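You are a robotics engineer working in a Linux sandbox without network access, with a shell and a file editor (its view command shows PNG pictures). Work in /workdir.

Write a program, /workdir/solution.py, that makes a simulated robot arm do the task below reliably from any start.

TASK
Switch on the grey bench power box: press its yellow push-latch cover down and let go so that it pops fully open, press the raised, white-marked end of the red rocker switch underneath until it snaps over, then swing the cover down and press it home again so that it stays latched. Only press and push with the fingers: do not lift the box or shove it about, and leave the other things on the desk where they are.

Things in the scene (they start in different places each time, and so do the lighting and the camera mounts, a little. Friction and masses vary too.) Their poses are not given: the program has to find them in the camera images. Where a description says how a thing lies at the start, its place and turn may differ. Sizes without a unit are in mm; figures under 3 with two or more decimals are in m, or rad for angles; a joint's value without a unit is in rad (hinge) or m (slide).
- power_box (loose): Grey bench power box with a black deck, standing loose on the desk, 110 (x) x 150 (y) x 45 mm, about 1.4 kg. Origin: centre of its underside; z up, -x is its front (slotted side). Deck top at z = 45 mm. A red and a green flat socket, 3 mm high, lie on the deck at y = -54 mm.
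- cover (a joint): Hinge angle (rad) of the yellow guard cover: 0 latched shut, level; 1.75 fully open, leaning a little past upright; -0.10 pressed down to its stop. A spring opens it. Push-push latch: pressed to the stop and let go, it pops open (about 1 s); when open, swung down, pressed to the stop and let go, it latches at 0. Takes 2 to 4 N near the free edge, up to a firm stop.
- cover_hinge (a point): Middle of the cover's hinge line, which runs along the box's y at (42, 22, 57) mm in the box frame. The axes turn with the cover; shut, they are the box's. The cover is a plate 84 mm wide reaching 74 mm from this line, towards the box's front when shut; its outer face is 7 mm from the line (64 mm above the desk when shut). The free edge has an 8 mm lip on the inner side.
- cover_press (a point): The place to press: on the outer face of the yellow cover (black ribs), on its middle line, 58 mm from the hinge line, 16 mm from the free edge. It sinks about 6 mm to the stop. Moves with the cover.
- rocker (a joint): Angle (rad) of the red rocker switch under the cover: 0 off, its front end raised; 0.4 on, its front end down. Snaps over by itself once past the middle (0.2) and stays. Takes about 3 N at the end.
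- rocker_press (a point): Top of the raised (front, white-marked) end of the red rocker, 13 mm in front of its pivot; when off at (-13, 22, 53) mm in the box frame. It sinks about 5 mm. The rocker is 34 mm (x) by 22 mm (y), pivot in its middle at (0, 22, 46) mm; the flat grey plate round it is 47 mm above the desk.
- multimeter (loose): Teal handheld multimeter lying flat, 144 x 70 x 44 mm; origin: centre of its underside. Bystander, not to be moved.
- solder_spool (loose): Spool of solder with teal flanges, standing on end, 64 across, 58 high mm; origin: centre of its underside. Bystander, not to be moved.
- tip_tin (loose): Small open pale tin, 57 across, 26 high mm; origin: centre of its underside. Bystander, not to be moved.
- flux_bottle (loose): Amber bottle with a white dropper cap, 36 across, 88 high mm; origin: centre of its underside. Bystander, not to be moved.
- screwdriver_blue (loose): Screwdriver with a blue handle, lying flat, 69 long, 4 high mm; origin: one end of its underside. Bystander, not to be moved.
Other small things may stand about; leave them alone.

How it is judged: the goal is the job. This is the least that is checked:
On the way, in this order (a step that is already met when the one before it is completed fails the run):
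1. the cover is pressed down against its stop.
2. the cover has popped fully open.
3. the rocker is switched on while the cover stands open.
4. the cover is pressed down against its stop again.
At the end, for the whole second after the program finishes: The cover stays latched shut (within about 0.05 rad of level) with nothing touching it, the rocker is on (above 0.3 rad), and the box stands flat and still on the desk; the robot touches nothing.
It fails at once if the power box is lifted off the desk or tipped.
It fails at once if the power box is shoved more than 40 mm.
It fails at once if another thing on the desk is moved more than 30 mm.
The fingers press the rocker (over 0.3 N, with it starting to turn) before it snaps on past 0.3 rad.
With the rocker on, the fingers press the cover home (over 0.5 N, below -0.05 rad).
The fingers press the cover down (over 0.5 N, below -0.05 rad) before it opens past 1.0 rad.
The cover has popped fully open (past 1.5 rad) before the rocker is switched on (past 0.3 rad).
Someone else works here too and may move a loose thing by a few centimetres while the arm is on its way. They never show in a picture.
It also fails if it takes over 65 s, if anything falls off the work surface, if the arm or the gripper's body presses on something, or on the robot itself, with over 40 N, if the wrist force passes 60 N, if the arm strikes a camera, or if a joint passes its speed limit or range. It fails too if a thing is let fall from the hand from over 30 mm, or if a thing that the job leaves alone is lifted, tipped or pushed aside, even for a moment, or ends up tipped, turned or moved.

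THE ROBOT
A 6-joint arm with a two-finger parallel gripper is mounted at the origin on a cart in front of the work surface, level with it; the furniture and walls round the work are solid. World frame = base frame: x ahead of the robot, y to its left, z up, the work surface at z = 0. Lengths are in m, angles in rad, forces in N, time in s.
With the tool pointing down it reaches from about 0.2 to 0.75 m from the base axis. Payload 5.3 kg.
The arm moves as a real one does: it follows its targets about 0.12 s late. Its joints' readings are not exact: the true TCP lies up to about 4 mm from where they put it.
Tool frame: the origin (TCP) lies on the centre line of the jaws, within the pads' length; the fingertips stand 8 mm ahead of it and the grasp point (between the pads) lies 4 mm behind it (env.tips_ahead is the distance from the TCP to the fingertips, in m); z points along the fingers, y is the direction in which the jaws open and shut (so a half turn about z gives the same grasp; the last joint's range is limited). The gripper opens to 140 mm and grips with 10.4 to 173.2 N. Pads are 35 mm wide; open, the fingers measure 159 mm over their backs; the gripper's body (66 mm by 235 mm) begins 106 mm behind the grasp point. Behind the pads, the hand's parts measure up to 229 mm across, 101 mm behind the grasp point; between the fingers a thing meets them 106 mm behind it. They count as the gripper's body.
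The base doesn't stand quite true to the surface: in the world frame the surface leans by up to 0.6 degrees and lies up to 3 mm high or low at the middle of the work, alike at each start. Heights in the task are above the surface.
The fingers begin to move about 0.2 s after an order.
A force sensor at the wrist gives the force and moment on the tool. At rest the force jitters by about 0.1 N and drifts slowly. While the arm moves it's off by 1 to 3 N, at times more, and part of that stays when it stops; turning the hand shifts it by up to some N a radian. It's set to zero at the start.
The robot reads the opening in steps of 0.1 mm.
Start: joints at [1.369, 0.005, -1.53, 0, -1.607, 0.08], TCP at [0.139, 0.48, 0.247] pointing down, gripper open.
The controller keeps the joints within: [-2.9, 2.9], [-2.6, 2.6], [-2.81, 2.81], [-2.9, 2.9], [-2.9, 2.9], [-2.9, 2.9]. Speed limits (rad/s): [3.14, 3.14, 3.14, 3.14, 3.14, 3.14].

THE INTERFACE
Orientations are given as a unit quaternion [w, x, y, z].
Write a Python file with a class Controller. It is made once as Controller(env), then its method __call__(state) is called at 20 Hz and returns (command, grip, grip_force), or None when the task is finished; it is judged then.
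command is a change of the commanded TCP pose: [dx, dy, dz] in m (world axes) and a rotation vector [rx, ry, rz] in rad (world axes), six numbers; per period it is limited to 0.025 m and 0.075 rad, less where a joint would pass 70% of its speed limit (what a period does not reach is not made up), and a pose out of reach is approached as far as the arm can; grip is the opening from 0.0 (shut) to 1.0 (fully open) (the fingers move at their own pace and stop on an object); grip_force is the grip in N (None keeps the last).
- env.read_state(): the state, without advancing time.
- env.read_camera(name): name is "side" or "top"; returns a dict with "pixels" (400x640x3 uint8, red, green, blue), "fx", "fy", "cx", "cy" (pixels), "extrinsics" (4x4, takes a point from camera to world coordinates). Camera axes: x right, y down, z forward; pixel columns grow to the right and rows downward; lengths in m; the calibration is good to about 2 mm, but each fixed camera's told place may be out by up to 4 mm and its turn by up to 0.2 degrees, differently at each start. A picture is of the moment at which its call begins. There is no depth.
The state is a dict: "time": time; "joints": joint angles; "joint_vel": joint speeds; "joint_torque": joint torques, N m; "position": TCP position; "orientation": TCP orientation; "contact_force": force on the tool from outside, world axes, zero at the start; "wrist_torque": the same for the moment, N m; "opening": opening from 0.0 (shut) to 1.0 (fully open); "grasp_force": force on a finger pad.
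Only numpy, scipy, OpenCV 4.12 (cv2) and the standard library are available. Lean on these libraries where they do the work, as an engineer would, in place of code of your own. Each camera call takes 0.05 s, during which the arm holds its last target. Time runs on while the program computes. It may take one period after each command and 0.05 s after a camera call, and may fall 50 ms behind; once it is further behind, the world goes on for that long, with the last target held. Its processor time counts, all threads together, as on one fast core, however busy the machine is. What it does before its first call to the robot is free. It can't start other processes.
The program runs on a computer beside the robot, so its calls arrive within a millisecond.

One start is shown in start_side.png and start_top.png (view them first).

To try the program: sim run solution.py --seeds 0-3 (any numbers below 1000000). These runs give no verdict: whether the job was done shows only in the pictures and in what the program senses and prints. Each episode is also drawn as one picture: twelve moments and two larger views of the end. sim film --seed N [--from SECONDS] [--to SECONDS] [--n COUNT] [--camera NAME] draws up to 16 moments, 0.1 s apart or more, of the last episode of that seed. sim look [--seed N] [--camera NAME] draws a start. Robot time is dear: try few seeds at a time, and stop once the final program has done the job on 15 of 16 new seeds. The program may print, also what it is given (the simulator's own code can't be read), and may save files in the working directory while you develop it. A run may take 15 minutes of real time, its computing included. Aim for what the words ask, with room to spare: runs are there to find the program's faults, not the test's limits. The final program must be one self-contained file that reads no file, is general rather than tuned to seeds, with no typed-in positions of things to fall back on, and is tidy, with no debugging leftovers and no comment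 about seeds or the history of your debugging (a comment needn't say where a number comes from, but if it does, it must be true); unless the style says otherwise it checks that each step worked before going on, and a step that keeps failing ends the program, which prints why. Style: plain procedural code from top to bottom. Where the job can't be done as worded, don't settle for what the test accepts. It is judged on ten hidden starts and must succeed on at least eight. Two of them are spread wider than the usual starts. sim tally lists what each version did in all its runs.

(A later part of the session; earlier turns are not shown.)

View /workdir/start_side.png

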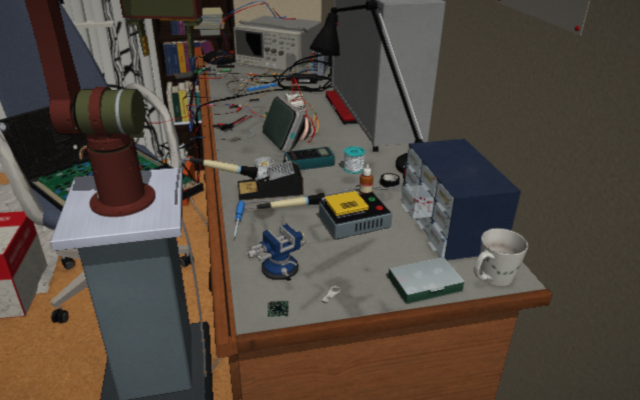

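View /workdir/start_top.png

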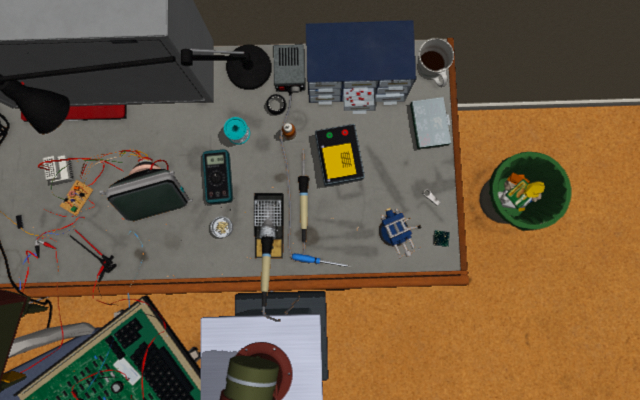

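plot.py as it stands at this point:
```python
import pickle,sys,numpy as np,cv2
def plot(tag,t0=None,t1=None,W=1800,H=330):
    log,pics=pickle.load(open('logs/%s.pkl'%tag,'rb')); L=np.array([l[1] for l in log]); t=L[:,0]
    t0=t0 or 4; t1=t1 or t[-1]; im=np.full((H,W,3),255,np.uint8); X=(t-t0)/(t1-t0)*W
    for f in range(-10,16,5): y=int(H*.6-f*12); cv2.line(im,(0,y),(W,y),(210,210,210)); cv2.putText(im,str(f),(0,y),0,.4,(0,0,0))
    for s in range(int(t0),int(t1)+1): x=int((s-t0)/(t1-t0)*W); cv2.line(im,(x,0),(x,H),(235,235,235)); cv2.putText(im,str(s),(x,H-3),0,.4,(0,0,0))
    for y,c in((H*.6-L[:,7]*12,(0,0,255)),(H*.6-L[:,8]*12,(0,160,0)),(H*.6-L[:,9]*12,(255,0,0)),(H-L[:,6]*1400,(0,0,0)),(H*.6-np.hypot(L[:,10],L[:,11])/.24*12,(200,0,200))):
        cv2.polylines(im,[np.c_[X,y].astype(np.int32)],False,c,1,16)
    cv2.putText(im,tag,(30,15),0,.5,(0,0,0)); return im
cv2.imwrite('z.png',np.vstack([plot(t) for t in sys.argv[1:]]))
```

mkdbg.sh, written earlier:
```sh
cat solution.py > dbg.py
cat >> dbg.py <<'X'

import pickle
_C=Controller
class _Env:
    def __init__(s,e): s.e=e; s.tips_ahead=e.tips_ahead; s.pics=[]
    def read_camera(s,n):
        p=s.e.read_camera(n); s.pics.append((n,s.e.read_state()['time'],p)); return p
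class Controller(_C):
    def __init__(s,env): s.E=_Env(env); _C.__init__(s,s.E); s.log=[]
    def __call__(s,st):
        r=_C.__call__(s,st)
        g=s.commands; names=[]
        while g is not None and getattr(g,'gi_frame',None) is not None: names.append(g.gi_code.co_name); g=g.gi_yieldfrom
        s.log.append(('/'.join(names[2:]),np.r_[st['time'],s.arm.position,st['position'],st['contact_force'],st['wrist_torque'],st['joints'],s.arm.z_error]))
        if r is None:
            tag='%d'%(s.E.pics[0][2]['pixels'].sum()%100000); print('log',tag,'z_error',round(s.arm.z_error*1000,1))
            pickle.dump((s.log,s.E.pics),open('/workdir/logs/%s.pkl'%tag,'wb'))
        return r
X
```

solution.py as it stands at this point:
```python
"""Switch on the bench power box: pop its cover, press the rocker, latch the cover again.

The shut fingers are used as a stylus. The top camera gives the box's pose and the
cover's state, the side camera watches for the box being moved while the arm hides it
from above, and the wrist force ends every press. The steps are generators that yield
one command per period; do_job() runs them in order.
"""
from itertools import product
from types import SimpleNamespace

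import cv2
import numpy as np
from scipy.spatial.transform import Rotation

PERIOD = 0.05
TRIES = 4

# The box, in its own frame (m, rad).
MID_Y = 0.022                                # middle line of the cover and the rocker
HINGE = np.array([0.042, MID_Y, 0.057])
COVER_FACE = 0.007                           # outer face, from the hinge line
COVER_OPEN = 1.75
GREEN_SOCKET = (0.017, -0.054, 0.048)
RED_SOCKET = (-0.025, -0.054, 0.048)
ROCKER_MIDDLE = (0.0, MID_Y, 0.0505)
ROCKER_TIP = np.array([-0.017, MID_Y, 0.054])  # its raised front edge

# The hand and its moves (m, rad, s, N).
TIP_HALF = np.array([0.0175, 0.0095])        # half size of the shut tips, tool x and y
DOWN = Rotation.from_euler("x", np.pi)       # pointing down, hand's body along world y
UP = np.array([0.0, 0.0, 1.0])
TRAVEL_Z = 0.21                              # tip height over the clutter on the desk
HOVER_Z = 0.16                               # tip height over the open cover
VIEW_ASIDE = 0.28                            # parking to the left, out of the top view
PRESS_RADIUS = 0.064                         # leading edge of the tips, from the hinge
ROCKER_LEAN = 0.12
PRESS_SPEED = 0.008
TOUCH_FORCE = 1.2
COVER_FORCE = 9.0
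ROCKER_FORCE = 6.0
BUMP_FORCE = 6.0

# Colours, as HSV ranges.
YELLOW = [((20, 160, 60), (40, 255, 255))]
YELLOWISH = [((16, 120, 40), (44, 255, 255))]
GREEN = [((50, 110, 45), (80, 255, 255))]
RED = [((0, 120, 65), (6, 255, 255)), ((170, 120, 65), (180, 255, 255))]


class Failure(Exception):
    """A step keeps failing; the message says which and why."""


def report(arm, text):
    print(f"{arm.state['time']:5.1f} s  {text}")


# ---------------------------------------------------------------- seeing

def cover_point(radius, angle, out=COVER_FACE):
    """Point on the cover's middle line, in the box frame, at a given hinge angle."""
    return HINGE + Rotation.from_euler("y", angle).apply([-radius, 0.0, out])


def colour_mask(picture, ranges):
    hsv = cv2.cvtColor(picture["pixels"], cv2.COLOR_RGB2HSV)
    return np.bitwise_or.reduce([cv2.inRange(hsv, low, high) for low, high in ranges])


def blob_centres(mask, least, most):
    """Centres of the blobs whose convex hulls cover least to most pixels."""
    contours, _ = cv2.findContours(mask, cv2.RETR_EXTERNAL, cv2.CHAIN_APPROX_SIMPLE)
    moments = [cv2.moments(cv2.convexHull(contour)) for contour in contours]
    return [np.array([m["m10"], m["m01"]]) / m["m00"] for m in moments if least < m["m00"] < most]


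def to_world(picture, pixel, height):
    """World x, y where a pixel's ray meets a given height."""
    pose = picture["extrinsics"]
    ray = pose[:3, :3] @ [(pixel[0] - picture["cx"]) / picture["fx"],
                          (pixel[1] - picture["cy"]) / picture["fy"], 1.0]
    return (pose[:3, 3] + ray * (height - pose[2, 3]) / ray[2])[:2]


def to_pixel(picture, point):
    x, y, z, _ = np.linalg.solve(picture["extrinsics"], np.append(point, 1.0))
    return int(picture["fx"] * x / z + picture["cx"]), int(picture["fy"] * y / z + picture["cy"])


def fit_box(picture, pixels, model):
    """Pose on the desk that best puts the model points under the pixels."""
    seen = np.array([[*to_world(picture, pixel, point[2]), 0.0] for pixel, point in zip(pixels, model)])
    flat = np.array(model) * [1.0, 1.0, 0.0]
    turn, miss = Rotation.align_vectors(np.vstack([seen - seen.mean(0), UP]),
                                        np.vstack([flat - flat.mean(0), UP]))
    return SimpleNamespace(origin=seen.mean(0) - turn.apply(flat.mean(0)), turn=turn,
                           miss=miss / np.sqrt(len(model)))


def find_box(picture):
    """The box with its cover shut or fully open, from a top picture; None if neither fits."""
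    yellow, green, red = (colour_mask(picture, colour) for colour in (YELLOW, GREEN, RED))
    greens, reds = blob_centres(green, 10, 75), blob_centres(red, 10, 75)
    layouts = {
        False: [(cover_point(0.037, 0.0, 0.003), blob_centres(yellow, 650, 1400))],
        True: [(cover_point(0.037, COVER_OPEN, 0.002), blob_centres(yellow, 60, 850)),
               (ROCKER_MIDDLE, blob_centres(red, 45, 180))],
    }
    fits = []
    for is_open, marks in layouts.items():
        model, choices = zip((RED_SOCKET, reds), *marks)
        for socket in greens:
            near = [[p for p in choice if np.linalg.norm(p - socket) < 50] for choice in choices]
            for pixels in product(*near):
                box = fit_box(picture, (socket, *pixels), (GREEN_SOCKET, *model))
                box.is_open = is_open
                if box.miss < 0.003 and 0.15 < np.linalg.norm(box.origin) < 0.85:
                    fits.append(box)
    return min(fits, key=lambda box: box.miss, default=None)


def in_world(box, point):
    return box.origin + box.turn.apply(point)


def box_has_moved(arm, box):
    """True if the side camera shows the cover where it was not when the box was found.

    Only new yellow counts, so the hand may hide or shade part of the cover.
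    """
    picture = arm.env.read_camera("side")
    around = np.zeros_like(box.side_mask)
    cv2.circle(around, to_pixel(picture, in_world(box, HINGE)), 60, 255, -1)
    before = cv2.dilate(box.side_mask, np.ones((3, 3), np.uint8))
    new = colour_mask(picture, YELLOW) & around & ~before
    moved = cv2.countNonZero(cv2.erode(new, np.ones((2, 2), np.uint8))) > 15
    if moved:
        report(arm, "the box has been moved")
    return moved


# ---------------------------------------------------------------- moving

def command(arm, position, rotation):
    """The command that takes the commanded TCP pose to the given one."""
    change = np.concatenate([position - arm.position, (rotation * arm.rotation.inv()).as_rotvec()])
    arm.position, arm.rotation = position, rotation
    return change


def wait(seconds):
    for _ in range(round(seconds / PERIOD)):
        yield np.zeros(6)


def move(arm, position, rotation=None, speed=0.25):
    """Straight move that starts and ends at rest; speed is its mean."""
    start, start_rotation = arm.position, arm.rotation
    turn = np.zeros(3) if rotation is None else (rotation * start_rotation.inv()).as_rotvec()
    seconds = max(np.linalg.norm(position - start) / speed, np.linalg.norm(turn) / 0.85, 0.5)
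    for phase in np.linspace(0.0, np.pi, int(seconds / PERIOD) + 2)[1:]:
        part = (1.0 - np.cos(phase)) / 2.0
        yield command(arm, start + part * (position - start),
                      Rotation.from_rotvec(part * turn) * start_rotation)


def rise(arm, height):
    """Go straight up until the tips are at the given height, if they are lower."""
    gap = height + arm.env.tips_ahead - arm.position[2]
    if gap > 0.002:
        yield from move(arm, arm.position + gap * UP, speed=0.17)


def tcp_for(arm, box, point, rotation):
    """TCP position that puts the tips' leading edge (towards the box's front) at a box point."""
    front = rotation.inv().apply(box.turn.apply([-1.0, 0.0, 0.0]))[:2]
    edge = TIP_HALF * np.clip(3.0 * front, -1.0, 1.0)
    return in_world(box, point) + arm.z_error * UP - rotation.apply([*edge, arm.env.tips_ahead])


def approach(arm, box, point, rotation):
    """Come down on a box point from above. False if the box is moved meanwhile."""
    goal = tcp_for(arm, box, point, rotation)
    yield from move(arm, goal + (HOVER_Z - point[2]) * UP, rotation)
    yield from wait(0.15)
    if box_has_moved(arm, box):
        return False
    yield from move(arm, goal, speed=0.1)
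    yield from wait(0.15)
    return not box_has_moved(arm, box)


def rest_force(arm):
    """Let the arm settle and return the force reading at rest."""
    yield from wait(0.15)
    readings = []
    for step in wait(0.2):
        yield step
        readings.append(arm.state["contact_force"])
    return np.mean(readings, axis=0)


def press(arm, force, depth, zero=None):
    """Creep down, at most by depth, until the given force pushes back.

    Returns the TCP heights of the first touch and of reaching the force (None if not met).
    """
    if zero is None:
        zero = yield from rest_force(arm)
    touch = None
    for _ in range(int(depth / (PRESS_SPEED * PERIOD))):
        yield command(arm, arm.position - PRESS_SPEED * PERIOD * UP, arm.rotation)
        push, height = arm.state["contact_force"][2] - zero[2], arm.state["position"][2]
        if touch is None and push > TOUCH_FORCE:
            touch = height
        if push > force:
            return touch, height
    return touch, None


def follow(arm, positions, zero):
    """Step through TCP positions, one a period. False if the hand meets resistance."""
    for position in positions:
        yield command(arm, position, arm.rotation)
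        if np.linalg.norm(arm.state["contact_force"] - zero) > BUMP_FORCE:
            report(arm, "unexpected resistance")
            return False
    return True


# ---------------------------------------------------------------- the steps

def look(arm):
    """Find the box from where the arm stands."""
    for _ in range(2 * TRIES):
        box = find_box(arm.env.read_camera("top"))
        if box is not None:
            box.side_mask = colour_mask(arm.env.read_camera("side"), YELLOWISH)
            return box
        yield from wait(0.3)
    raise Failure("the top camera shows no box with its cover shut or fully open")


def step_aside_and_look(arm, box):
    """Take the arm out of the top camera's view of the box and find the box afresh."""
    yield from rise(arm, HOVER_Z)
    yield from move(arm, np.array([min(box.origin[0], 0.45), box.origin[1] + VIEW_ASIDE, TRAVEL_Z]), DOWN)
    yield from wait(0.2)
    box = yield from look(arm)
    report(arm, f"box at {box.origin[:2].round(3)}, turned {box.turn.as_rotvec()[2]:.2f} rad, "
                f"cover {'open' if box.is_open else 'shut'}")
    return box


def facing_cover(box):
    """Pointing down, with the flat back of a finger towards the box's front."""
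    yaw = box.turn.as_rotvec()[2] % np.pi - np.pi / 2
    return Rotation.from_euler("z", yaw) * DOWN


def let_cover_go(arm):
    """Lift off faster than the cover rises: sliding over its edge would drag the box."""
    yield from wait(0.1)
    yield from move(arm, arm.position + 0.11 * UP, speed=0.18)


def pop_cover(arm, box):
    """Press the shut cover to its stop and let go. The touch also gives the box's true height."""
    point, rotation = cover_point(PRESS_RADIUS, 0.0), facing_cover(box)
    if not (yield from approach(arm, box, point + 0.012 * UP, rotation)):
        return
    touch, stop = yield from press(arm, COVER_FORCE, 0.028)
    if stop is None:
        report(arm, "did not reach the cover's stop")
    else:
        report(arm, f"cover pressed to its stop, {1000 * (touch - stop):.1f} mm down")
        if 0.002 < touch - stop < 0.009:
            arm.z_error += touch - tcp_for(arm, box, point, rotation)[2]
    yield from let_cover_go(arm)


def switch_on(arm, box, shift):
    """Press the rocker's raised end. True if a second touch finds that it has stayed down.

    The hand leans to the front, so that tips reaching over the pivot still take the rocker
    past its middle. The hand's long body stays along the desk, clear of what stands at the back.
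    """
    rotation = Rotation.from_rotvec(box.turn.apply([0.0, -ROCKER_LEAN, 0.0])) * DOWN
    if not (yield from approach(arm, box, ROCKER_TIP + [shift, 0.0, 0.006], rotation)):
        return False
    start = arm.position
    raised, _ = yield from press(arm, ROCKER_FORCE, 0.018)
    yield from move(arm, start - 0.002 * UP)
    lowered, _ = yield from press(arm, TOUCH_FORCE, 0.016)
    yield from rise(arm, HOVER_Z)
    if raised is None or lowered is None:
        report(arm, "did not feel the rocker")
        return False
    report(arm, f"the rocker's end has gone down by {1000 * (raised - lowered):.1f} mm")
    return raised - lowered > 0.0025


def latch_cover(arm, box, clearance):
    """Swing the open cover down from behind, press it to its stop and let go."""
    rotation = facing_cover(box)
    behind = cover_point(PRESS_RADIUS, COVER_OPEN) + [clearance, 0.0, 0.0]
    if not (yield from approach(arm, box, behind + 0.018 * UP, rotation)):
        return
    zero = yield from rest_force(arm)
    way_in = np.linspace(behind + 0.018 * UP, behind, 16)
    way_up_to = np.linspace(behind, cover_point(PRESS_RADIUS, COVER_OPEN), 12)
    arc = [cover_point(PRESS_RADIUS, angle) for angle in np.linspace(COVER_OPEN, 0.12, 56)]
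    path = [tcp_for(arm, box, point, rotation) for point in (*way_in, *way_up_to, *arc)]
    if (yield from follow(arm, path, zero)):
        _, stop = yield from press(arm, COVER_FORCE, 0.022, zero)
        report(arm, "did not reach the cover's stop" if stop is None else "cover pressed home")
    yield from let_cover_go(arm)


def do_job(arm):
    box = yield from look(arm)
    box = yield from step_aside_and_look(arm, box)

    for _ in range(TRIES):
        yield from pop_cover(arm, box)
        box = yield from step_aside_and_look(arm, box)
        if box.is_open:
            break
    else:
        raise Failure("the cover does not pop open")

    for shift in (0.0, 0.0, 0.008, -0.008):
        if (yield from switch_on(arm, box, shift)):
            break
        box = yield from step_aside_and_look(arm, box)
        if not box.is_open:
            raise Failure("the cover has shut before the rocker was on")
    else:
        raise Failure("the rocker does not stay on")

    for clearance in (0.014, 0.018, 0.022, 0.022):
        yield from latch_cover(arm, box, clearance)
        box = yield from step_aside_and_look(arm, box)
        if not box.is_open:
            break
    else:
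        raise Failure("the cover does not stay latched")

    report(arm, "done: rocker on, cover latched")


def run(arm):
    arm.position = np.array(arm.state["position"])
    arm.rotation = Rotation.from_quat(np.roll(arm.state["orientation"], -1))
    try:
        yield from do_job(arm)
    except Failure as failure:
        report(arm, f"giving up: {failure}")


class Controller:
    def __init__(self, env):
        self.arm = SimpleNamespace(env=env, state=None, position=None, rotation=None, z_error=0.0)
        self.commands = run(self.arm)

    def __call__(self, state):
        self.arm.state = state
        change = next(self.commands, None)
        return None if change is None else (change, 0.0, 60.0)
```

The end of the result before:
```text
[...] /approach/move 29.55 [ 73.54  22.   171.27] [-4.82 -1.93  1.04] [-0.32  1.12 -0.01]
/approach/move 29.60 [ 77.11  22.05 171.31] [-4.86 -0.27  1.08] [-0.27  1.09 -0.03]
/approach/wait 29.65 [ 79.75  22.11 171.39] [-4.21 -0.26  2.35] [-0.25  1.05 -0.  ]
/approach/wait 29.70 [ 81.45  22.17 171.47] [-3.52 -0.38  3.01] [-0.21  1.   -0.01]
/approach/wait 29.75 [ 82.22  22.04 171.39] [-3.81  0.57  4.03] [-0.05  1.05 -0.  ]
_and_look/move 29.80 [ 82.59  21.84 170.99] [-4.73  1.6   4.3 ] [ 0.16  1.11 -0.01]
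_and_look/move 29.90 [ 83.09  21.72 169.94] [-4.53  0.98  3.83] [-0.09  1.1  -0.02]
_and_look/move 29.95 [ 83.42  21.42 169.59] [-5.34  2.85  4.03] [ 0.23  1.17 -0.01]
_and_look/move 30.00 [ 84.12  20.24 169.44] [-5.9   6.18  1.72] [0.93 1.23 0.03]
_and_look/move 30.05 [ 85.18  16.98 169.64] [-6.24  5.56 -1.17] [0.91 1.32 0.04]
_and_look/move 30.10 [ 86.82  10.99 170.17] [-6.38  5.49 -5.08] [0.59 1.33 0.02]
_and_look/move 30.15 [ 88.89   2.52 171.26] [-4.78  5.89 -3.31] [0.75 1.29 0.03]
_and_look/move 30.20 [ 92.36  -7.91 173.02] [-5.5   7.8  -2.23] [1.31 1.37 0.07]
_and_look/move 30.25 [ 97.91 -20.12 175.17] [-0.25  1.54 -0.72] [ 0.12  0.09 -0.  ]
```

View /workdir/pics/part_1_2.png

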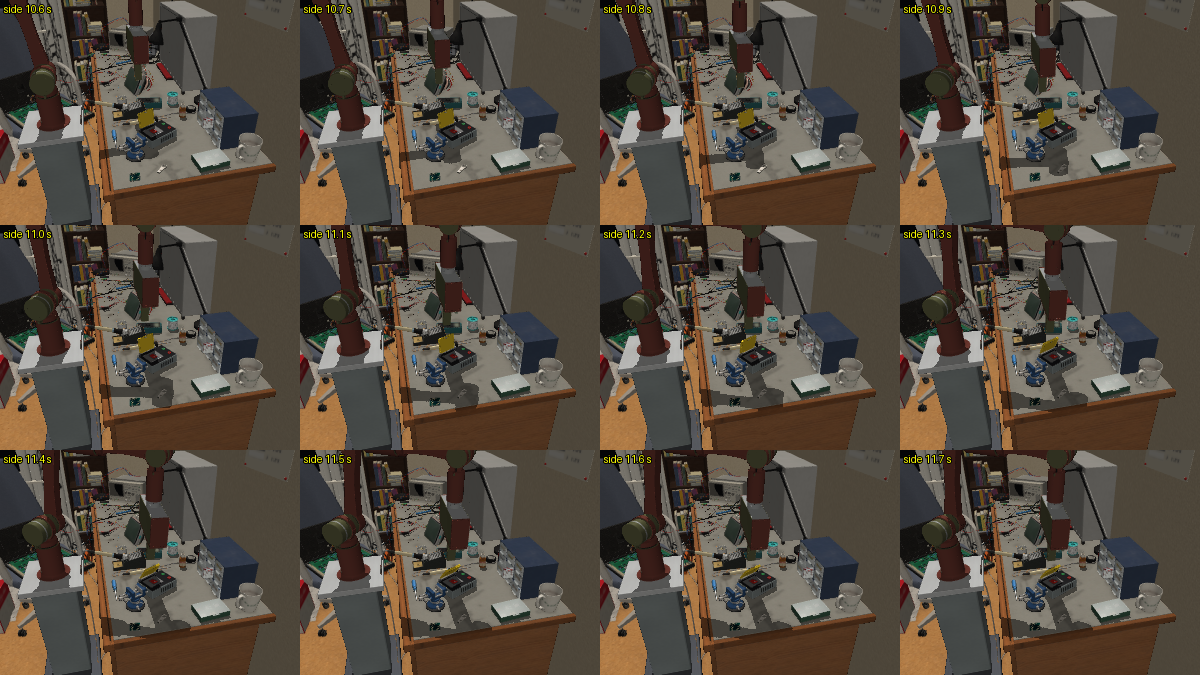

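```bash
cd /workdir; sed -i 's/^HOVER_Z = 0.16 /HOVER_Z = 0.22 /; s/^TRAVEL_Z = 0.21/TRAVEL_Z = 0.23/; s/arm.position + 0.11 \* UP, speed=0.18/arm.position + 0.16 * UP, speed=0.26/' solution.py; sh mkdbg.sh; cp dbg.py probe.py; cat >> probe.py <<'E'

def do_job(arm):
    box = yield from look(arm)
    box = yield from step_aside_and_look(arm, box)
    yield from pop_cover(arm, box)
    box = yield from step_aside_and_look(arm, box)
    R=facing_cover(box)
    W=lambda x,y,z: in_world(box,np.array([x-.0095,y,z+.008+arm.z_error]))
    yield from move(arm,W(.0,.022,.23),R)
    for y,z in ((.022,.195),(.022,.183),(.022,.172),(.022,.158),(.022,.143),(.052,.158),(-.008,.158),(.052,.125)):
        yield from move(arm,W(.015,y,z),speed=.08)
        f0=yield from rest_force(arm); t0=arm.state['wrist_torque'].copy(); hit=None
        for x in np.arange(.015,.075,.001):
            yield command(arm,W(x,y,z),arm.rotation)
            T=box.turn.inv().apply(arm.state['wrist_torque']-t0)
            if np.linalg.norm(T)>.35:
                hit=(box.turn.inv().apply(arm.state['position']-box.origin)*1000+[9.5,0,-8]).round(1),box.turn.inv().apply(arm.state['contact_force']-f0).round(2),T.round(3); break
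        print(y,z,hit)
        yield from move(arm,W(.015,y,z),speed=.08)
    box = yield from step_aside_and_look(arm, box)
E
sim run probe.py --seeds 1
```

```text
seed 1: ran (45.65 s)
  peaks (forces smoothed over 0.04 s; joint_speed as a share of its limit): {'wrist_N': 14.96, 'joint_speed': 0.33}
  printed:
      2.7 s  box at [ 0.576 -0.308], turned 0.62 rad, cover shut
      8.7 s  cover pressed to its stop, 5.0 mm down
     11.4 s  box at [ 0.576 -0.308], turned 0.61 rad, cover open
    0.022 0.195 None
    0.022 0.183 None
    0.022 0.172 (array([ 34.7,  21.8, 171.5]), array([-3.56, -0.42,  0.35]), array([-0.117,  0.889, -0.032]))
    0.022 0.158 (array([ 34.2,  21.8, 157.5]), array([-1.79, -0.07, -0.08]), array([-0.048,  0.489, -0.031]))
    0.022 0.143 (array([ 34.1,  21.8, 142.5]), array([-2.63, -0.31,  0.34]), array([-0.091,  0.668, -0.042]))
    0.052 0.158 (array([ 60.8,  52.3, 157.5]), array([-2.68,  0.54,  0.49]), array([ 0.07 ,  0.423, -0.045]))
    -0.008 0.158 (array([ 67.6,  -7.9, 157.5]), array([-2.96, -0.08, -0.04]), array([-0.105,  0.849,  0.021]))
    0.052 0.125 (array([ 55.9,  52.1, 124.6]), array([-1.14, -0.5 ,  0.37]), array([-0.072,  0.363, -0.017]))
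     44.2 s  box at [ 0.58  -0.305], turned 0.59 rad, cover open
    log 67992 z_error -0.9
seed 1 drawn, picture: /workdir/pics/film_6_1.png
1 run
```

```bash
cd /workdir; cp dbg.py probe.py; cat >> probe.py <<'E'

def do_job(arm):
    box = yield from look(arm)
    box = yield from step_aside_and_look(arm, box)
    yield from pop_cover(arm, box)
    box = yield from step_aside_and_look(arm, box)
    R=facing_cover(box)
    for sgn,x0,x1,thr,pts in ((-1,.105,.050,.09,((.022,.183),(.022,.172),(.022,.150),(.022,.122),(.057,.172),(.057,.122),(-.013,.172))),(1,.035,.080,.2,((.062,.165),(-.018,.165),(.062,.125)))):
      W=lambda x,y,z: in_world(box,np.array([x-sgn*.0095,y,z+.008+arm.z_error]))
      yield from rise(arm,.22)
      yield from move(arm,W(x0,pts[0][0],.22),R)
      for y,z in pts:
        if sgn>0: yield from move(arm,W(.015,y,z),speed=.12) if y!=pts[0][0] or z!=pts[0][1] else wait(0)
        yield from move(arm,W(x0,y,z),speed=.1)
        f0=yield from rest_force(arm); t0=arm.state['wrist_torque'].copy(); hit=None
        for x in np.arange(x0,x1,sgn*.0012):
            yield command(arm,W(x,y,z),arm.rotation)
            T=box.turn.inv().apply(arm.state['wrist_torque']-t0)
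            if T[1]*sgn>thr and abs(x-x0)>.006:
                hit=(box.turn.inv().apply(arm.state['position']-box.origin)*1000+[9.5*sgn,0,-8]).round(1),box.turn.inv().apply(arm.state['contact_force']-f0).round(2),T.round(3); break
        print(sgn,y,z,hit)
        yield from move(arm,W(x0 if sgn<0 else .015,y,z),speed=.1)
    box = yield from step_aside_and_look(arm, box)
E
sim run probe.py --seeds 7
```

```text
seed 7: ran (48.75 s)
  peaks (forces smoothed over 0.04 s; joint_speed as a share of its limit): {'wrist_N': 14.18, 'joint_speed': 0.3}
  printed:
      2.5 s  box at [ 0.511 -0.226], turned -1.78 rad, cover shut
      8.3 s  cover pressed to its stop, 4.8 mm down
     10.9 s  box at [ 0.512 -0.227], turned -1.78 rad, cover open
    -1 0.022 0.183 None
    -1 0.022 0.172 (array([ 88.2,  22.1, 171.4]), array([1.86, 0.15, 1.67]), array([ 0.001, -0.389, -0.01 ]))
    -1 0.022 0.15 (array([ 90.9,  21.8, 148.7]), array([ 0.43, -0.22,  0.76]), array([ 0.023, -0.22 , -0.01 ]))
    -1 0.022 0.122 (array([ 92.3,  21.6, 120.2]), array([ 1.3 , -0.48,  1.2 ]), array([-0.007, -0.263, -0.003]))
    -1 0.057 0.172 (array([ 59.5,  57.1, 172. ]), array([0.86, 0.26, 0.75]), array([ 0.042, -0.195,  0.002]))
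    -1 0.057 0.122 (array([ 62.9,  57.1, 121.9]), array([0.03, 0.29, 0.78]), array([-0.005, -0.128,  0.028]))
    -1 -0.013 0.172 (array([ 68.9, -13. , 172. ]), array([ 0.62, -0.32,  0.11]), array([-0.043, -0.215, -0.02 ]))
    1 0.062 0.165 None
    1 -0.018 0.165 None
    1 0.062 0.125 (array([ 51. ,  62.1, 124.9]), array([-2.93, -0.3 , -0.22]), array([-0.04 ,  0.951, -0.023]))
     47.4 s  box at [ 0.512 -0.227], turned -1.79 rad, cover open
    log 76041 z_error -0.5
seed 7 drawn, picture: /workdir/pics/film_7_7.png
1 run
```

```bash
cd /workdir; python3 - <<'E'
import pickle,numpy as np,cv2,solution as S
from scipy.spatial.transform import Rotation as R
np.set_printoptions(precision=2,suppress=True,linewidth=200)
for tag,o,yaw,ws in(('75814',[.435,-.259,0],2.43,[(24.7,25.8),(27.5,28.1),(32.5,39.3)]),):
  log,pics=pickle.load(open('logs/%s.pkl'%tag,'rb')); B=R.from_euler('z',-yaw)
  for a,b in ws:
    for i,(n,r) in enumerate(log):
      if a<r[0]<b and (a<30 or i%4==0):
        if a>30: o=[.376,-.202,0]; B=R.from_euler('z',-1.75)
        print(n[-14:],'%.2f'%r[0],B.apply(r[4:7]-o)*1000,B.apply(r[7:10]),B.apply(r[10:13]))
log,pics=pickle.load(open('logs/76041.pkl','rb'))
t=[]
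for n,tt,c in pics[-2:]:
    u=S.to_pixel(c,np.array([.53,-.235,.08])); t.append(cv2.resize(cv2.getRectSubPix(c['pixels'],(90,90),u)[:,:,::-1],(900,900),interpolation=cv2.INTER_CUBIC))
cv2.imwrite('z.png',np.hstack(t))
E
```

View /workdir/z.png

```text
witch_on/press 24.75 [-6.64 25.81 64.27] [ 0.16  1.25 -0.13] [-0.02  0.3  -0.02]
witch_on/press 24.80 [-6.65 25.82 63.88] [ 0.18  1.08 -0.1 ] [-0.01  0.28 -0.02]
witch_on/press 24.85 [-6.65 25.82 63.48] [0.17 1.1  0.11] [-0.01  0.29 -0.01]
witch_on/press 24.90 [-6.64 25.82 63.08] [0.02 0.92 0.25] [ 0.02  0.3  -0.01]
witch_on/press 24.95 [-6.69 25.82 62.73] [-0.12  0.77  1.23] [ 0.01  0.31 -0.01]
witch_on/press 25.00 [-6.79 25.8  62.45] [-0.02  0.92  2.29] [ 0.05  0.28 -0.  ]
witch_on/press 25.05 [-6.88 25.8  62.17] [-0.01  1.46  3.19] [ 0.07  0.25 -0.01]
witch_on/press 25.10 [-7.   25.77 61.78] [-1.04  1.58  2.23] [0.13 0.49 0.01]
witch_on/press 25.15 [-7.12 25.77 61.41] [-1.05  1.48  3.82] [0.18 0.51 0.02]
witch_on/press 25.20 [-7.08 25.77 60.97] [-1.23  0.77  0.74] [-0.01  0.57 -0.01]
witch_on/press 25.25 [-7.09 25.76 60.49] [-1.74  0.95  1.24] [-0.    0.56 -0.02]
witch_on/press 25.30 [-6.91 25.79 60.  ] [-0.53  0.85  0.39] [-0.01  0.47 -0.01]
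witch_on/press 25.35 [-6.54 25.85 59.43] [ 0.43  1.57 -0.6 ] [-0.01  0.26 -0.01]
witch_on/press 25.40 [-6.29 25.9  58.87] [ 0.3   0.97 -0.01] [-0.    0.29 -0.01]
witch_on/press 25.45 [-6.26 25.9  58.52] [1.03 1.07 1.2 ] [-0.05  0.03 -0.01]
witch_on/press 25.50 [-6.15 25.92 58.16] [2.03 1.1  2.44] [-0.07 -0.17 -0.04]
witch_on/press 25.55 [-6.01 25.94 57.83] [2.58 0.78 4.41] [-0.16 -0.53 -0.05]
switch_on/move 25.60 [-5.99 25.86 57.69] [2.99 3.02 9.1 ] [ 0.51 -0.83  0.02]
switch_on/move 25.65 [-5.98 25.86 57.64] [ 3.63  3.03 11.23] [ 0.52 -1.06  0.04]
switch_on/move 25.70 [-6.   25.86 57.64] [ 3.88  3.05 11.65] [ 0.53 -1.13  0.05]
switch_on/move 25.75 [-5.99 25.86 57.64] [ 3.81  3.12 11.66] [ 0.54 -1.13  0.02]
witch_on/press 27.55 [-7.61 25.5  63.5 ] [0.12 1.46 0.  ] [0.01 0.28 0.01]
witch_on/press 27.60 [-7.38 25.55 62.63] [ 0.05  1.67 -0.22] [-0.01  0.27 -0.02]
witch_on/press 27.65 [-7.19 25.58 61.81] [ 0.26  1.47 -0.05] [-0.    0.28 -0.02]
witch_on/press 27.70 [-7.02 25.62 61.02] [0.18 0.79 0.04] [ 0.   0.3 -0. ]
witch_on/press 27.75 [-6.91 25.64 60.32] [0.54 0.55 0.02] [ 0.    0.3  -0.01]
witch_on/press 27.80 [-6.79 25.66 59.65] [-0.25  0.88 -0.13] [0.01 0.29 0.01]
witch_on/press 27.85 [-6.73 25.68 59.07] [ 0.32  1.48 -0.22] [ 0.    0.29 -0.02]
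h_on/rise/move 27.90 [-6.68 25.69 58.56] [0.55 0.94 1.97] [-0.02  0.08  0.  ]
h_on/rise/move 27.95 [-6.57 25.71 58.15] [0.96 0.74 1.91] [-0.03  0.   -0.02]
h_on/rise/move 28.00 [-6.55 25.71 58.11] [0.93 0.64 2.3 ] [-0.03 -0.04 -0.03]
h_on/rise/move 28.05 [-6.55 25.72 58.1 ] [0.95 0.81 1.84] [-0.04 -0.03 -0.02]
/approach/move 32.60 [ 88.33  21.33 153.35] [-0.04  0.96  0.53] [ 0.04 -0.25 -0.02]
/approach/wait 32.80 [ 88.12  21.22 146.77] [0.19 0.88 0.04] [ 0.03 -0.18 -0.02]
ver/rest_force 33.05 [ 88.02  21.07 146.23] [0.8  1.27 0.97] [ 0.07 -0.23 -0.03]
h_cover/follow 33.25 [ 88.12  21.28 145.42] [0.04 1.12 0.58] [ 0.02 -0.2  -0.04]
h_cover/follow 33.45 [ 88.07  21.2  144.12] [0.4  0.86 1.31] [-0.01 -0.22 -0.04]
h_cover/follow 33.65 [ 88.15  21.35 139.31] [0.46 1.15 0.95] [ 0.03 -0.21 -0.03]
h_cover/follow 33.85 [ 88.16  21.39 134.46] [0.49 1.62 0.75] [ 0.03 -0.21 -0.04]
h_cover/follow 34.05 [ 88.16  21.38 129.66] [0.37 0.36 0.69] [-0.   -0.18 -0.01]
h_cover/follow 34.25 [ 86.93  21.75 126.58] [ 0.14 -0.3   1.14] [-0.08 -0.21 -0.03]
h_cover/follow 34.45 [ 81.42  24.51 123.89] [-0.03  1.23 -0.97] [ 0.07 -0.15 -0.02]
h_cover/follow 34.65 [ 74.06  23.01 125.52] [ 0.34  1.19 -0.24] [ 0.03 -0.15 -0.03]
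h_cover/follow 34.85 [ 68.2   21.96 127.07] [ 0.11  1.09 -0.23] [ 0.   -0.18 -0.01]
h_cover/follow 35.05 [ 60.78  21.44 128.93] [-0.01  0.92 -0.73] [-0.07 -0.16 -0.03]
h_cover/follow 35.25 [ 53.39  21.87 129.69] [ 0.12 -0.31 -0.31] [-0.11 -0.17 -0.02]
h_cover/follow 35.45 [ 45.63  21.7  129.5 ] [1.29 1.28 0.7 ] [ 0.03 -0.16 -0.03]
h_cover/follow 35.65 [ 38.06  21.64 128.37] [0.89 0.39 0.78] [-0.   -0.15 -0.03]
h_cover/follow 35.85 [ 30.75  21.69 126.29] [1.13 0.12 1.09] [-0.07 -0.43  0.02]
h_cover/follow 36.05 [ 23.63  21.55 123.56] [1.13 0.86 1.79] [-0.19 -0.32  0.01]
h_cover/follow 36.25 [ 16.83  21.44 119.95] [ 0.66 -0.31  2.55] [-0.29 -0.15  0.01]
h_cover/follow 36.45 [ 10.67  21.53 115.44] [-0.68  0.01  2.46] [-0.34 -0.06  0.01]
h_cover/follow 36.65 [  5.02  21.54 110.33] [-0.31 -0.17  2.82] [-0.33 -0.06  0.02]
h_cover/follow 36.85 [  0.08  21.17 105.19] [1.91 1.62 0.45] [ 0.31 -0.53 -0.  ]
h_cover/follow 37.05 [ -5.1   19.59 100.27] [1.8  0.91 1.61] [ 0.29 -0.46 -0.02]
h_cover/follow 37.25 [-8.57 19.79 92.78] [-1.31 -0.34  2.54] [-0.28  0.34 -0.01]
ch_cover/press 37.45 [-10.42  20.79  84.66] [-1.58 -0.14  2.37] [-0.41  0.38  0.  ]
ch_cover/press 37.65 [-11.03  21.48  79.36] [-2.1  -0.7   2.59] [-0.31  0.42  0.01]
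ch_cover/press 37.85 [-11.01  21.61  77.64] [-2.54 -0.23  2.75] [-0.14  0.49 -0.01]
ch_cover/press 38.05 [-10.99  21.65  76.01] [-2.55  0.53  2.52] [-0.04  0.56 -0.  ]
ch_cover/press 38.25 [-10.99  21.67  74.4 ] [-2.75  1.18  2.49] [0.01 0.58 0.01]
ch_cover/press 38.45 [-11.04  21.63  72.87] [-3.85  1.65  3.17] [0.28 0.83 0.03]
ch_cover/press 38.65 [-11.08  21.6   71.28] [-3.68  1.66  3.14] [0.27 0.88 0.01]
ch_cover/press 38.85 [-11.13  21.54  69.74] [-3.98  1.91  3.61] [0.36 0.93 0.04]
_cover_go/wait 39.05 [-11.18  21.5   68.57] [-2.97  3.36 12.36] [0.79 0.63 0.01]
_cover_go/move 39.25 [-11.21  21.46  68.39] [-1.75  4.46 16.6 ] [1.11 0.29 0.02]
```

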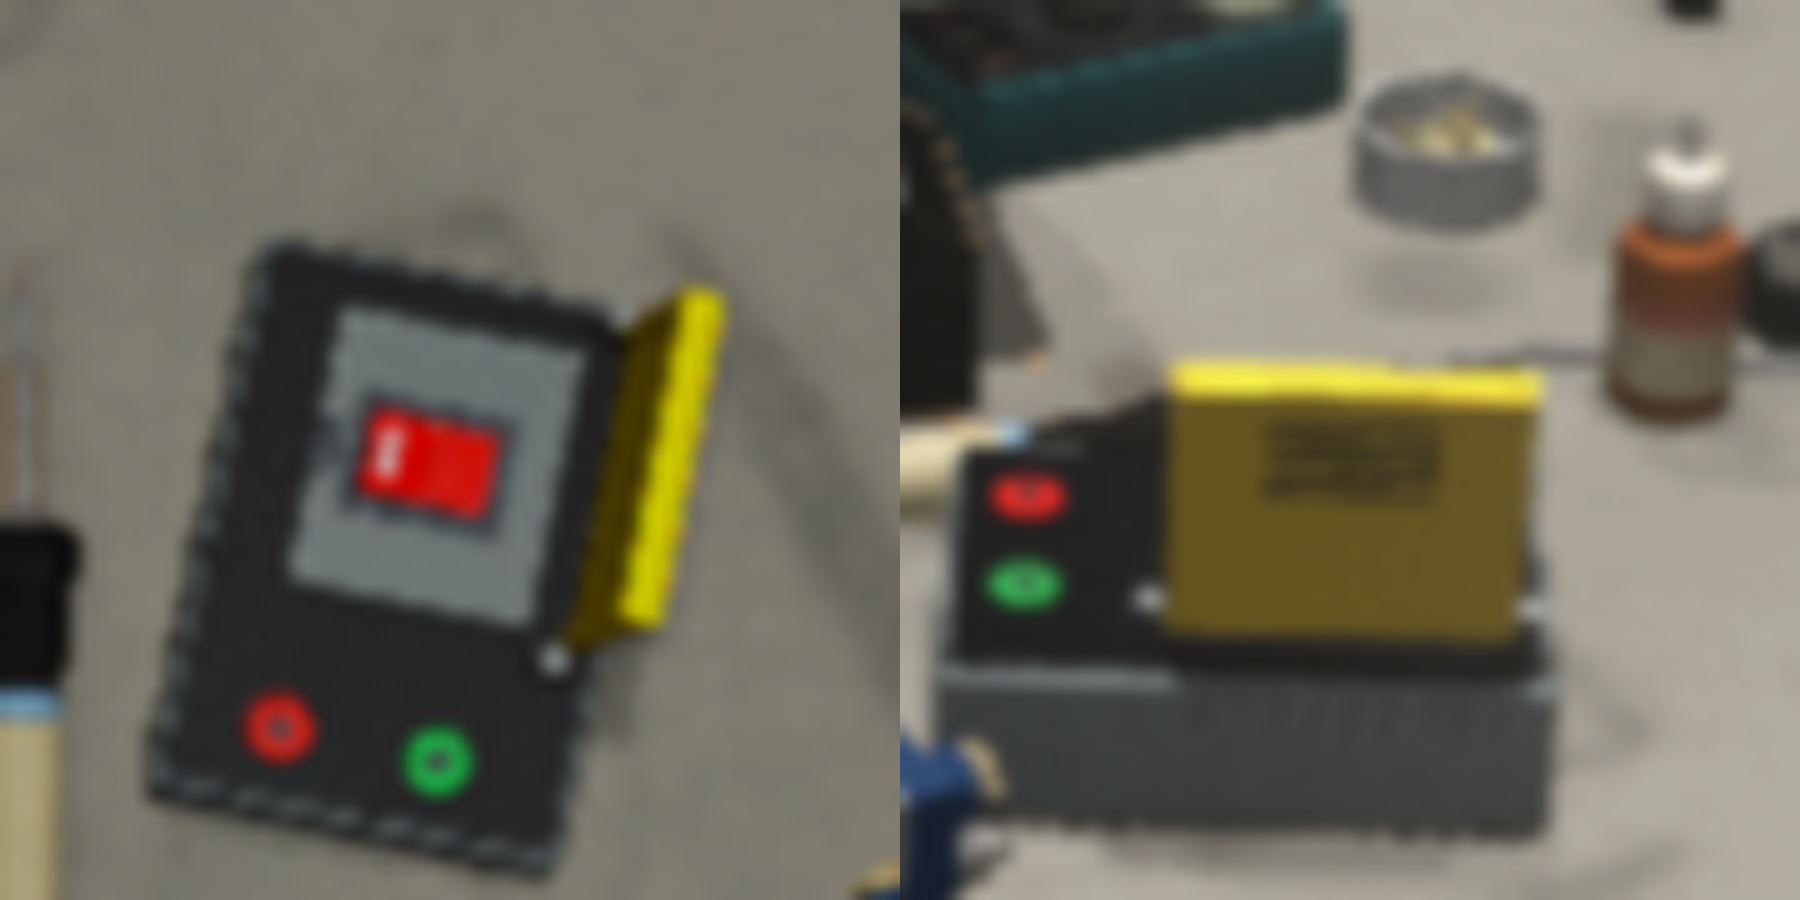

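```bash
cd /workdir; python3 - <<'E'
import re
s=open('solution.py').read()
def rep(a,b):
    global s
    assert s.count(a)==1,a
    s=s.replace(a,b)
def repf(name,new):
    global s
    s,n=re.subn(r'def %s\(.*?\n\n\n'%name,lambda m:new.strip('\n')+'\n\n\n',s,count=1,flags=re.S); assert n==1
rep('''ROCKER_TIP = np.array([-0.017, MID_Y, 0.054])  # its raised front edge
''','''ROCKER_TIP = np.array([-0.017, MID_Y, 0.054])  # its raised front edge
# The cover is solid beyond what the cameras show: standing open, it can be felt near its
# middle line from x = 0.034 back to COVER_BACK, and up to COVER_TOP.
COVER_BACK = 0.093
COVER_TOP = 0.183
''')
s=re.sub(r'TRAVEL_Z = .*\nHOVER_Z = .*\n','HOVER_Z = COVER_TOP + 0.03                   # tip height for crossing the box and the desk\n',s)
rep('ROCKER_LEAN = 0.12\n','ROCKER_LEAN = 0.14\nROCKER_ROLL = 0.1\nSWING_LEAN = 0.1\n')
rep('BUMP_FORCE = 6.0','BUMP_FORCE = 8.0')
rep('/ 0.85, 0.5)','/ 0.75, 0.5)')
repf('rise','''
def rise(arm):
    """Go straight up to the crossing height, briskly."""
    gap = HOVER_Z + arm.env.tips_ahead - arm.position[2]
    if gap > 0.005:
        yield from move(arm, arm.position + gap * UP)


def measured_pose(arm):
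    return np.array(arm.state["position"]), Rotation.from_quat(np.roll(arm.state["orientation"], -1))


def settle(arm):
    """Wait for the arm to stop. If it has fallen short of its commands, go on from where it is."""
    for step in wait(1.0):
        yield step
        if np.abs(arm.state["joint_vel"]).max() < 0.02:
            break
    position, rotation = measured_pose(arm)
    if np.linalg.norm(position - arm.position) > 0.005 or (rotation * arm.rotation.inv()).magnitude() > 0.03:
        report(arm, "the arm fell short of its target")
        arm.position, arm.rotation = position, rotation


def hand_over(box, jaws_along_hinge, lean=0.0, roll=0.0):
    """Hand pointing down, square to the box, leaning to its front and rolled about its x axis."""
    yaw = box.turn.as_rotvec()[2] + (np.pi / 2 if jaws_along_hinge else 0.0)
    square = Rotation.from_euler("z", yaw % np.pi - np.pi / 2) * DOWN
    return Rotation.from_rotvec(box.turn.apply([roll, -lean, 0.0])) * square
''')
repf('approach','''
def approach(arm, box, point, rotation):
    """Come down on a box point from above. False if the box is moved meanwhile."""
    goal = tcp_for(arm, box, point, rotation)
    for position, speed in ((goal + (HOVER_Z - point[2]) * UP, 0.25), (goal, 0.13)):
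        yield from move(arm, position, rotation, speed)
        yield from settle(arm)
        if box_has_moved(arm, box):
            return False
    return True
''')
repf('rest_force','''
def rest_force(arm):
    """The force reading at rest."""
    readings = []
    for step in wait(0.2):
        yield step
        readings.append(arm.state["contact_force"])
    return np.mean(readings, axis=0)
''')
rep('def press(arm, force, depth, zero=None):','def press(arm, zero, force, depth):')
rep('''    if zero is None:
        zero = yield from rest_force(arm)
''','')
repf('follow','''
def follow(arm, zero, poses):
    """Step through TCP poses, one a period. False if the hand meets resistance."""
    for position, rotation in poses:
        yield command(arm, position, rotation)
        if np.linalg.norm(arm.state["contact_force"] - zero) > BUMP_FORCE:
            report(arm, "unexpected resistance")
            return False
    return True
''')
rep('''    yield from rise(arm, HOVER_Z)
    yield from move(arm, np.array([min(box.origin[0], 0.45), box.origin[1] + VIEW_ASIDE, TRAVEL_Z]), DOWN)
    yield from wait(0.2)
''','''    yield from rise(arm)
    aside = [min(box.origin[0], 0.45), box.origin[1] + VIEW_ASIDE, HOVER_Z + arm.env.tips_ahead]
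    yield from move(arm, np.array(aside), DOWN)
    yield from settle(arm)
''')
s=re.sub(r'def facing_cover\(.*?\n\n\ndef let_cover_go\(.*?\n\n\n','',s,flags=re.S)
repf('pop_cover','''
def pop_cover(arm, box):
    """Press the shut cover to its stop and let go. The touch also gives the box's true height."""
    point, rotation = cover_point(PRESS_RADIUS, 0.0), hand_over(box, jaws_along_hinge=False)
    if not (yield from approach(arm, box, point + 0.012 * UP, rotation)):
        return
    zero = yield from rest_force(arm)
    touch, stop = yield from press(arm, zero, COVER_FORCE, 0.028)
    if stop is None:
        report(arm, "did not reach the cover's stop")
    else:
        report(arm, f"cover pressed to its stop, {1000 * (touch - stop):.1f} mm down")
        if 0.002 < touch - stop < 0.009:
            arm.z_error += touch - tcp_for(arm, box, point, rotation)[2]
    yield from rise(arm)  # straight up, ahead of the cover: sliding off it would drag the box
''')
repf('switch_on','''
def switch_on(arm, box, shift):
    """Press the rocker's raised end. True if a second touch finds that it has stayed down.

    The hand leans to the front, so that tips reaching over the pivot still take the rocker
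    past its middle. Its long body lies along the hinge, clear of the open cover, and the
    end away from the robot is raised over what stands at the back of the desk.
    """
    roll = ROCKER_ROLL * box.turn.apply([0.0, 1.0, 0.0])[0]
    rotation = hand_over(box, jaws_along_hinge=True, lean=ROCKER_LEAN, roll=roll)
    if not (yield from approach(arm, box, ROCKER_TIP + [shift, 0.0, 0.006], rotation)):
        return False
    start = arm.position
    zero = yield from rest_force(arm)
    raised, _ = yield from press(arm, zero, ROCKER_FORCE, 0.018)
    yield from move(arm, start)
    yield from settle(arm)
    zero = yield from rest_force(arm)
    lowered, _ = yield from press(arm, zero, TOUCH_FORCE, 0.018)
    yield from rise(arm)
    if raised is None or lowered is None:
        report(arm, "did not feel the rocker")
        return False
    report(arm, f"the rocker's end has gone down by {1000 * (raised - lowered):.1f} mm")
    return raised - lowered > 0.002
''')
repf('latch_cover','''
def latch_cover(arm, box, clearance):
    """Swing the open cover down from behind, press it to its stop and let go.

    The hand starts leaning to the front, which spares reach, and straightens on the way.
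    """
    above = np.array([COVER_BACK + clearance, MID_Y, COVER_TOP + 0.012])
    behind = np.array([COVER_BACK + clearance, MID_Y, 0.135])
    way_in = [*np.linspace(above, behind, 22), *np.linspace(behind, cover_point(PRESS_RADIUS, COVER_OPEN), 22)]
    path = [(point, SWING_LEAN) for point in way_in]
    path += [(cover_point(PRESS_RADIUS, angle), SWING_LEAN * angle / COVER_OPEN)
             for angle in np.linspace(COVER_OPEN, 0.12, 54)]
    rotations = [hand_over(box, jaws_along_hinge=False, lean=lean) for _, lean in path]
    poses = [(tcp_for(arm, box, point, rotation), rotation) for (point, _), rotation in zip(path, rotations)]

    if not (yield from approach(arm, box, above, rotations[0])):
        return
    zero = yield from rest_force(arm)
    if (yield from follow(arm, zero, poses)):
        _, stop = yield from press(arm, zero, COVER_FORCE, 0.022)
        report(arm, "did not reach the cover's stop" if stop is None else "cover pressed home")
    yield from rise(arm)
''')
rep('(0.0, 0.0, 0.008, -0.008)','(-0.004, -0.004, 0.004, -0.012)')
rep('''    arm.position = np.array(arm.state["position"])
    arm.rotation = Rotation.from_quat(np.roll(arm.state["orientation"], -1))
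''','''    arm.position, arm.rotation = measured_pose(arm)
''')
open('solution.py','w').write(s)
E
sh mkdbg.sh; rm logs/*; sim run dbg.py --seeds 1-3; python3 plot.py $(ls -t logs | head -3 | sed 's/.pkl//')
```

View /workdir/z.png

```text
seed 1: ran (32.45 s)
  peaks (forces smoothed over 0.04 s; joint_speed as a share of its limit): {'wrist_N': 13.64, 'joint_speed': 0.49}
  printed:
      2.7 s  box at [ 0.576 -0.308], turned 0.62 rad, cover shut
      8.4 s  cover pressed to its stop, 5.0 mm down
     10.6 s  box at [ 0.576 -0.308], turned 0.61 rad, cover open
     18.9 s  the rocker's end has gone down by 4.5 mm
     28.9 s  cover pressed home
     31.1 s  box at [ 0.576 -0.308], turned 0.62 rad, cover shut
     31.1 s  done: rocker on, cover latched
    log 67992 z_error -0.9
seed 2: ran (32.2 s)
  peaks (forces smoothed over 0.04 s; joint_speed as a share of its limit): {'wrist_N': 12.86, 'joint_speed': 0.42}
  printed:
      2.5 s  box at [ 0.49  -0.258], turned 2.03 rad, cover shut
      8.2 s  cover pressed to its stop, 5.0 mm down
     10.3 s  box at [ 0.49  -0.257], turned 2.02 rad, cover open
     18.7 s  the rocker's end has gone down by 4.4 mm
     28.6 s  cover pressed home
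     30.8 s  box at [ 0.49  -0.258], turned 2.03 rad, cover shut
     30.8 s  done: rocker on, cover latched
    log 75814 z_error -0.2
seed 3: ran (32.55 s)
  peaks (forces smoothed over 0.04 s; joint_speed as a share of its limit): {'wrist_N': 13.32, 'joint_speed': 0.58}
  printed:
      2.5 s  box at [ 0.423 -0.232], turned 1.51 rad, cover shut
      7.8 s  cover pressed to its stop, 5.3 mm down
      9.9 s  box at [ 0.423 -0.232], turned 1.50 rad, cover open
     18.9 s  the rocker's end has gone down by 4.8 mm
     29.1 s  cover pressed home
     31.1 s  box at [ 0.423 -0.232], turned 1.51 rad, cover shut
     31.1 s  done: rocker on, cover latched
    log 13203 z_error 0.7
seed 1 drawn, picture: /workdir/pics/film_10_1.png
seed 2 drawn, picture: /workdir/pics/film_10_2.png
seed 3 drawn, picture: /workdir/pics/film_10_3.png
3 run
```

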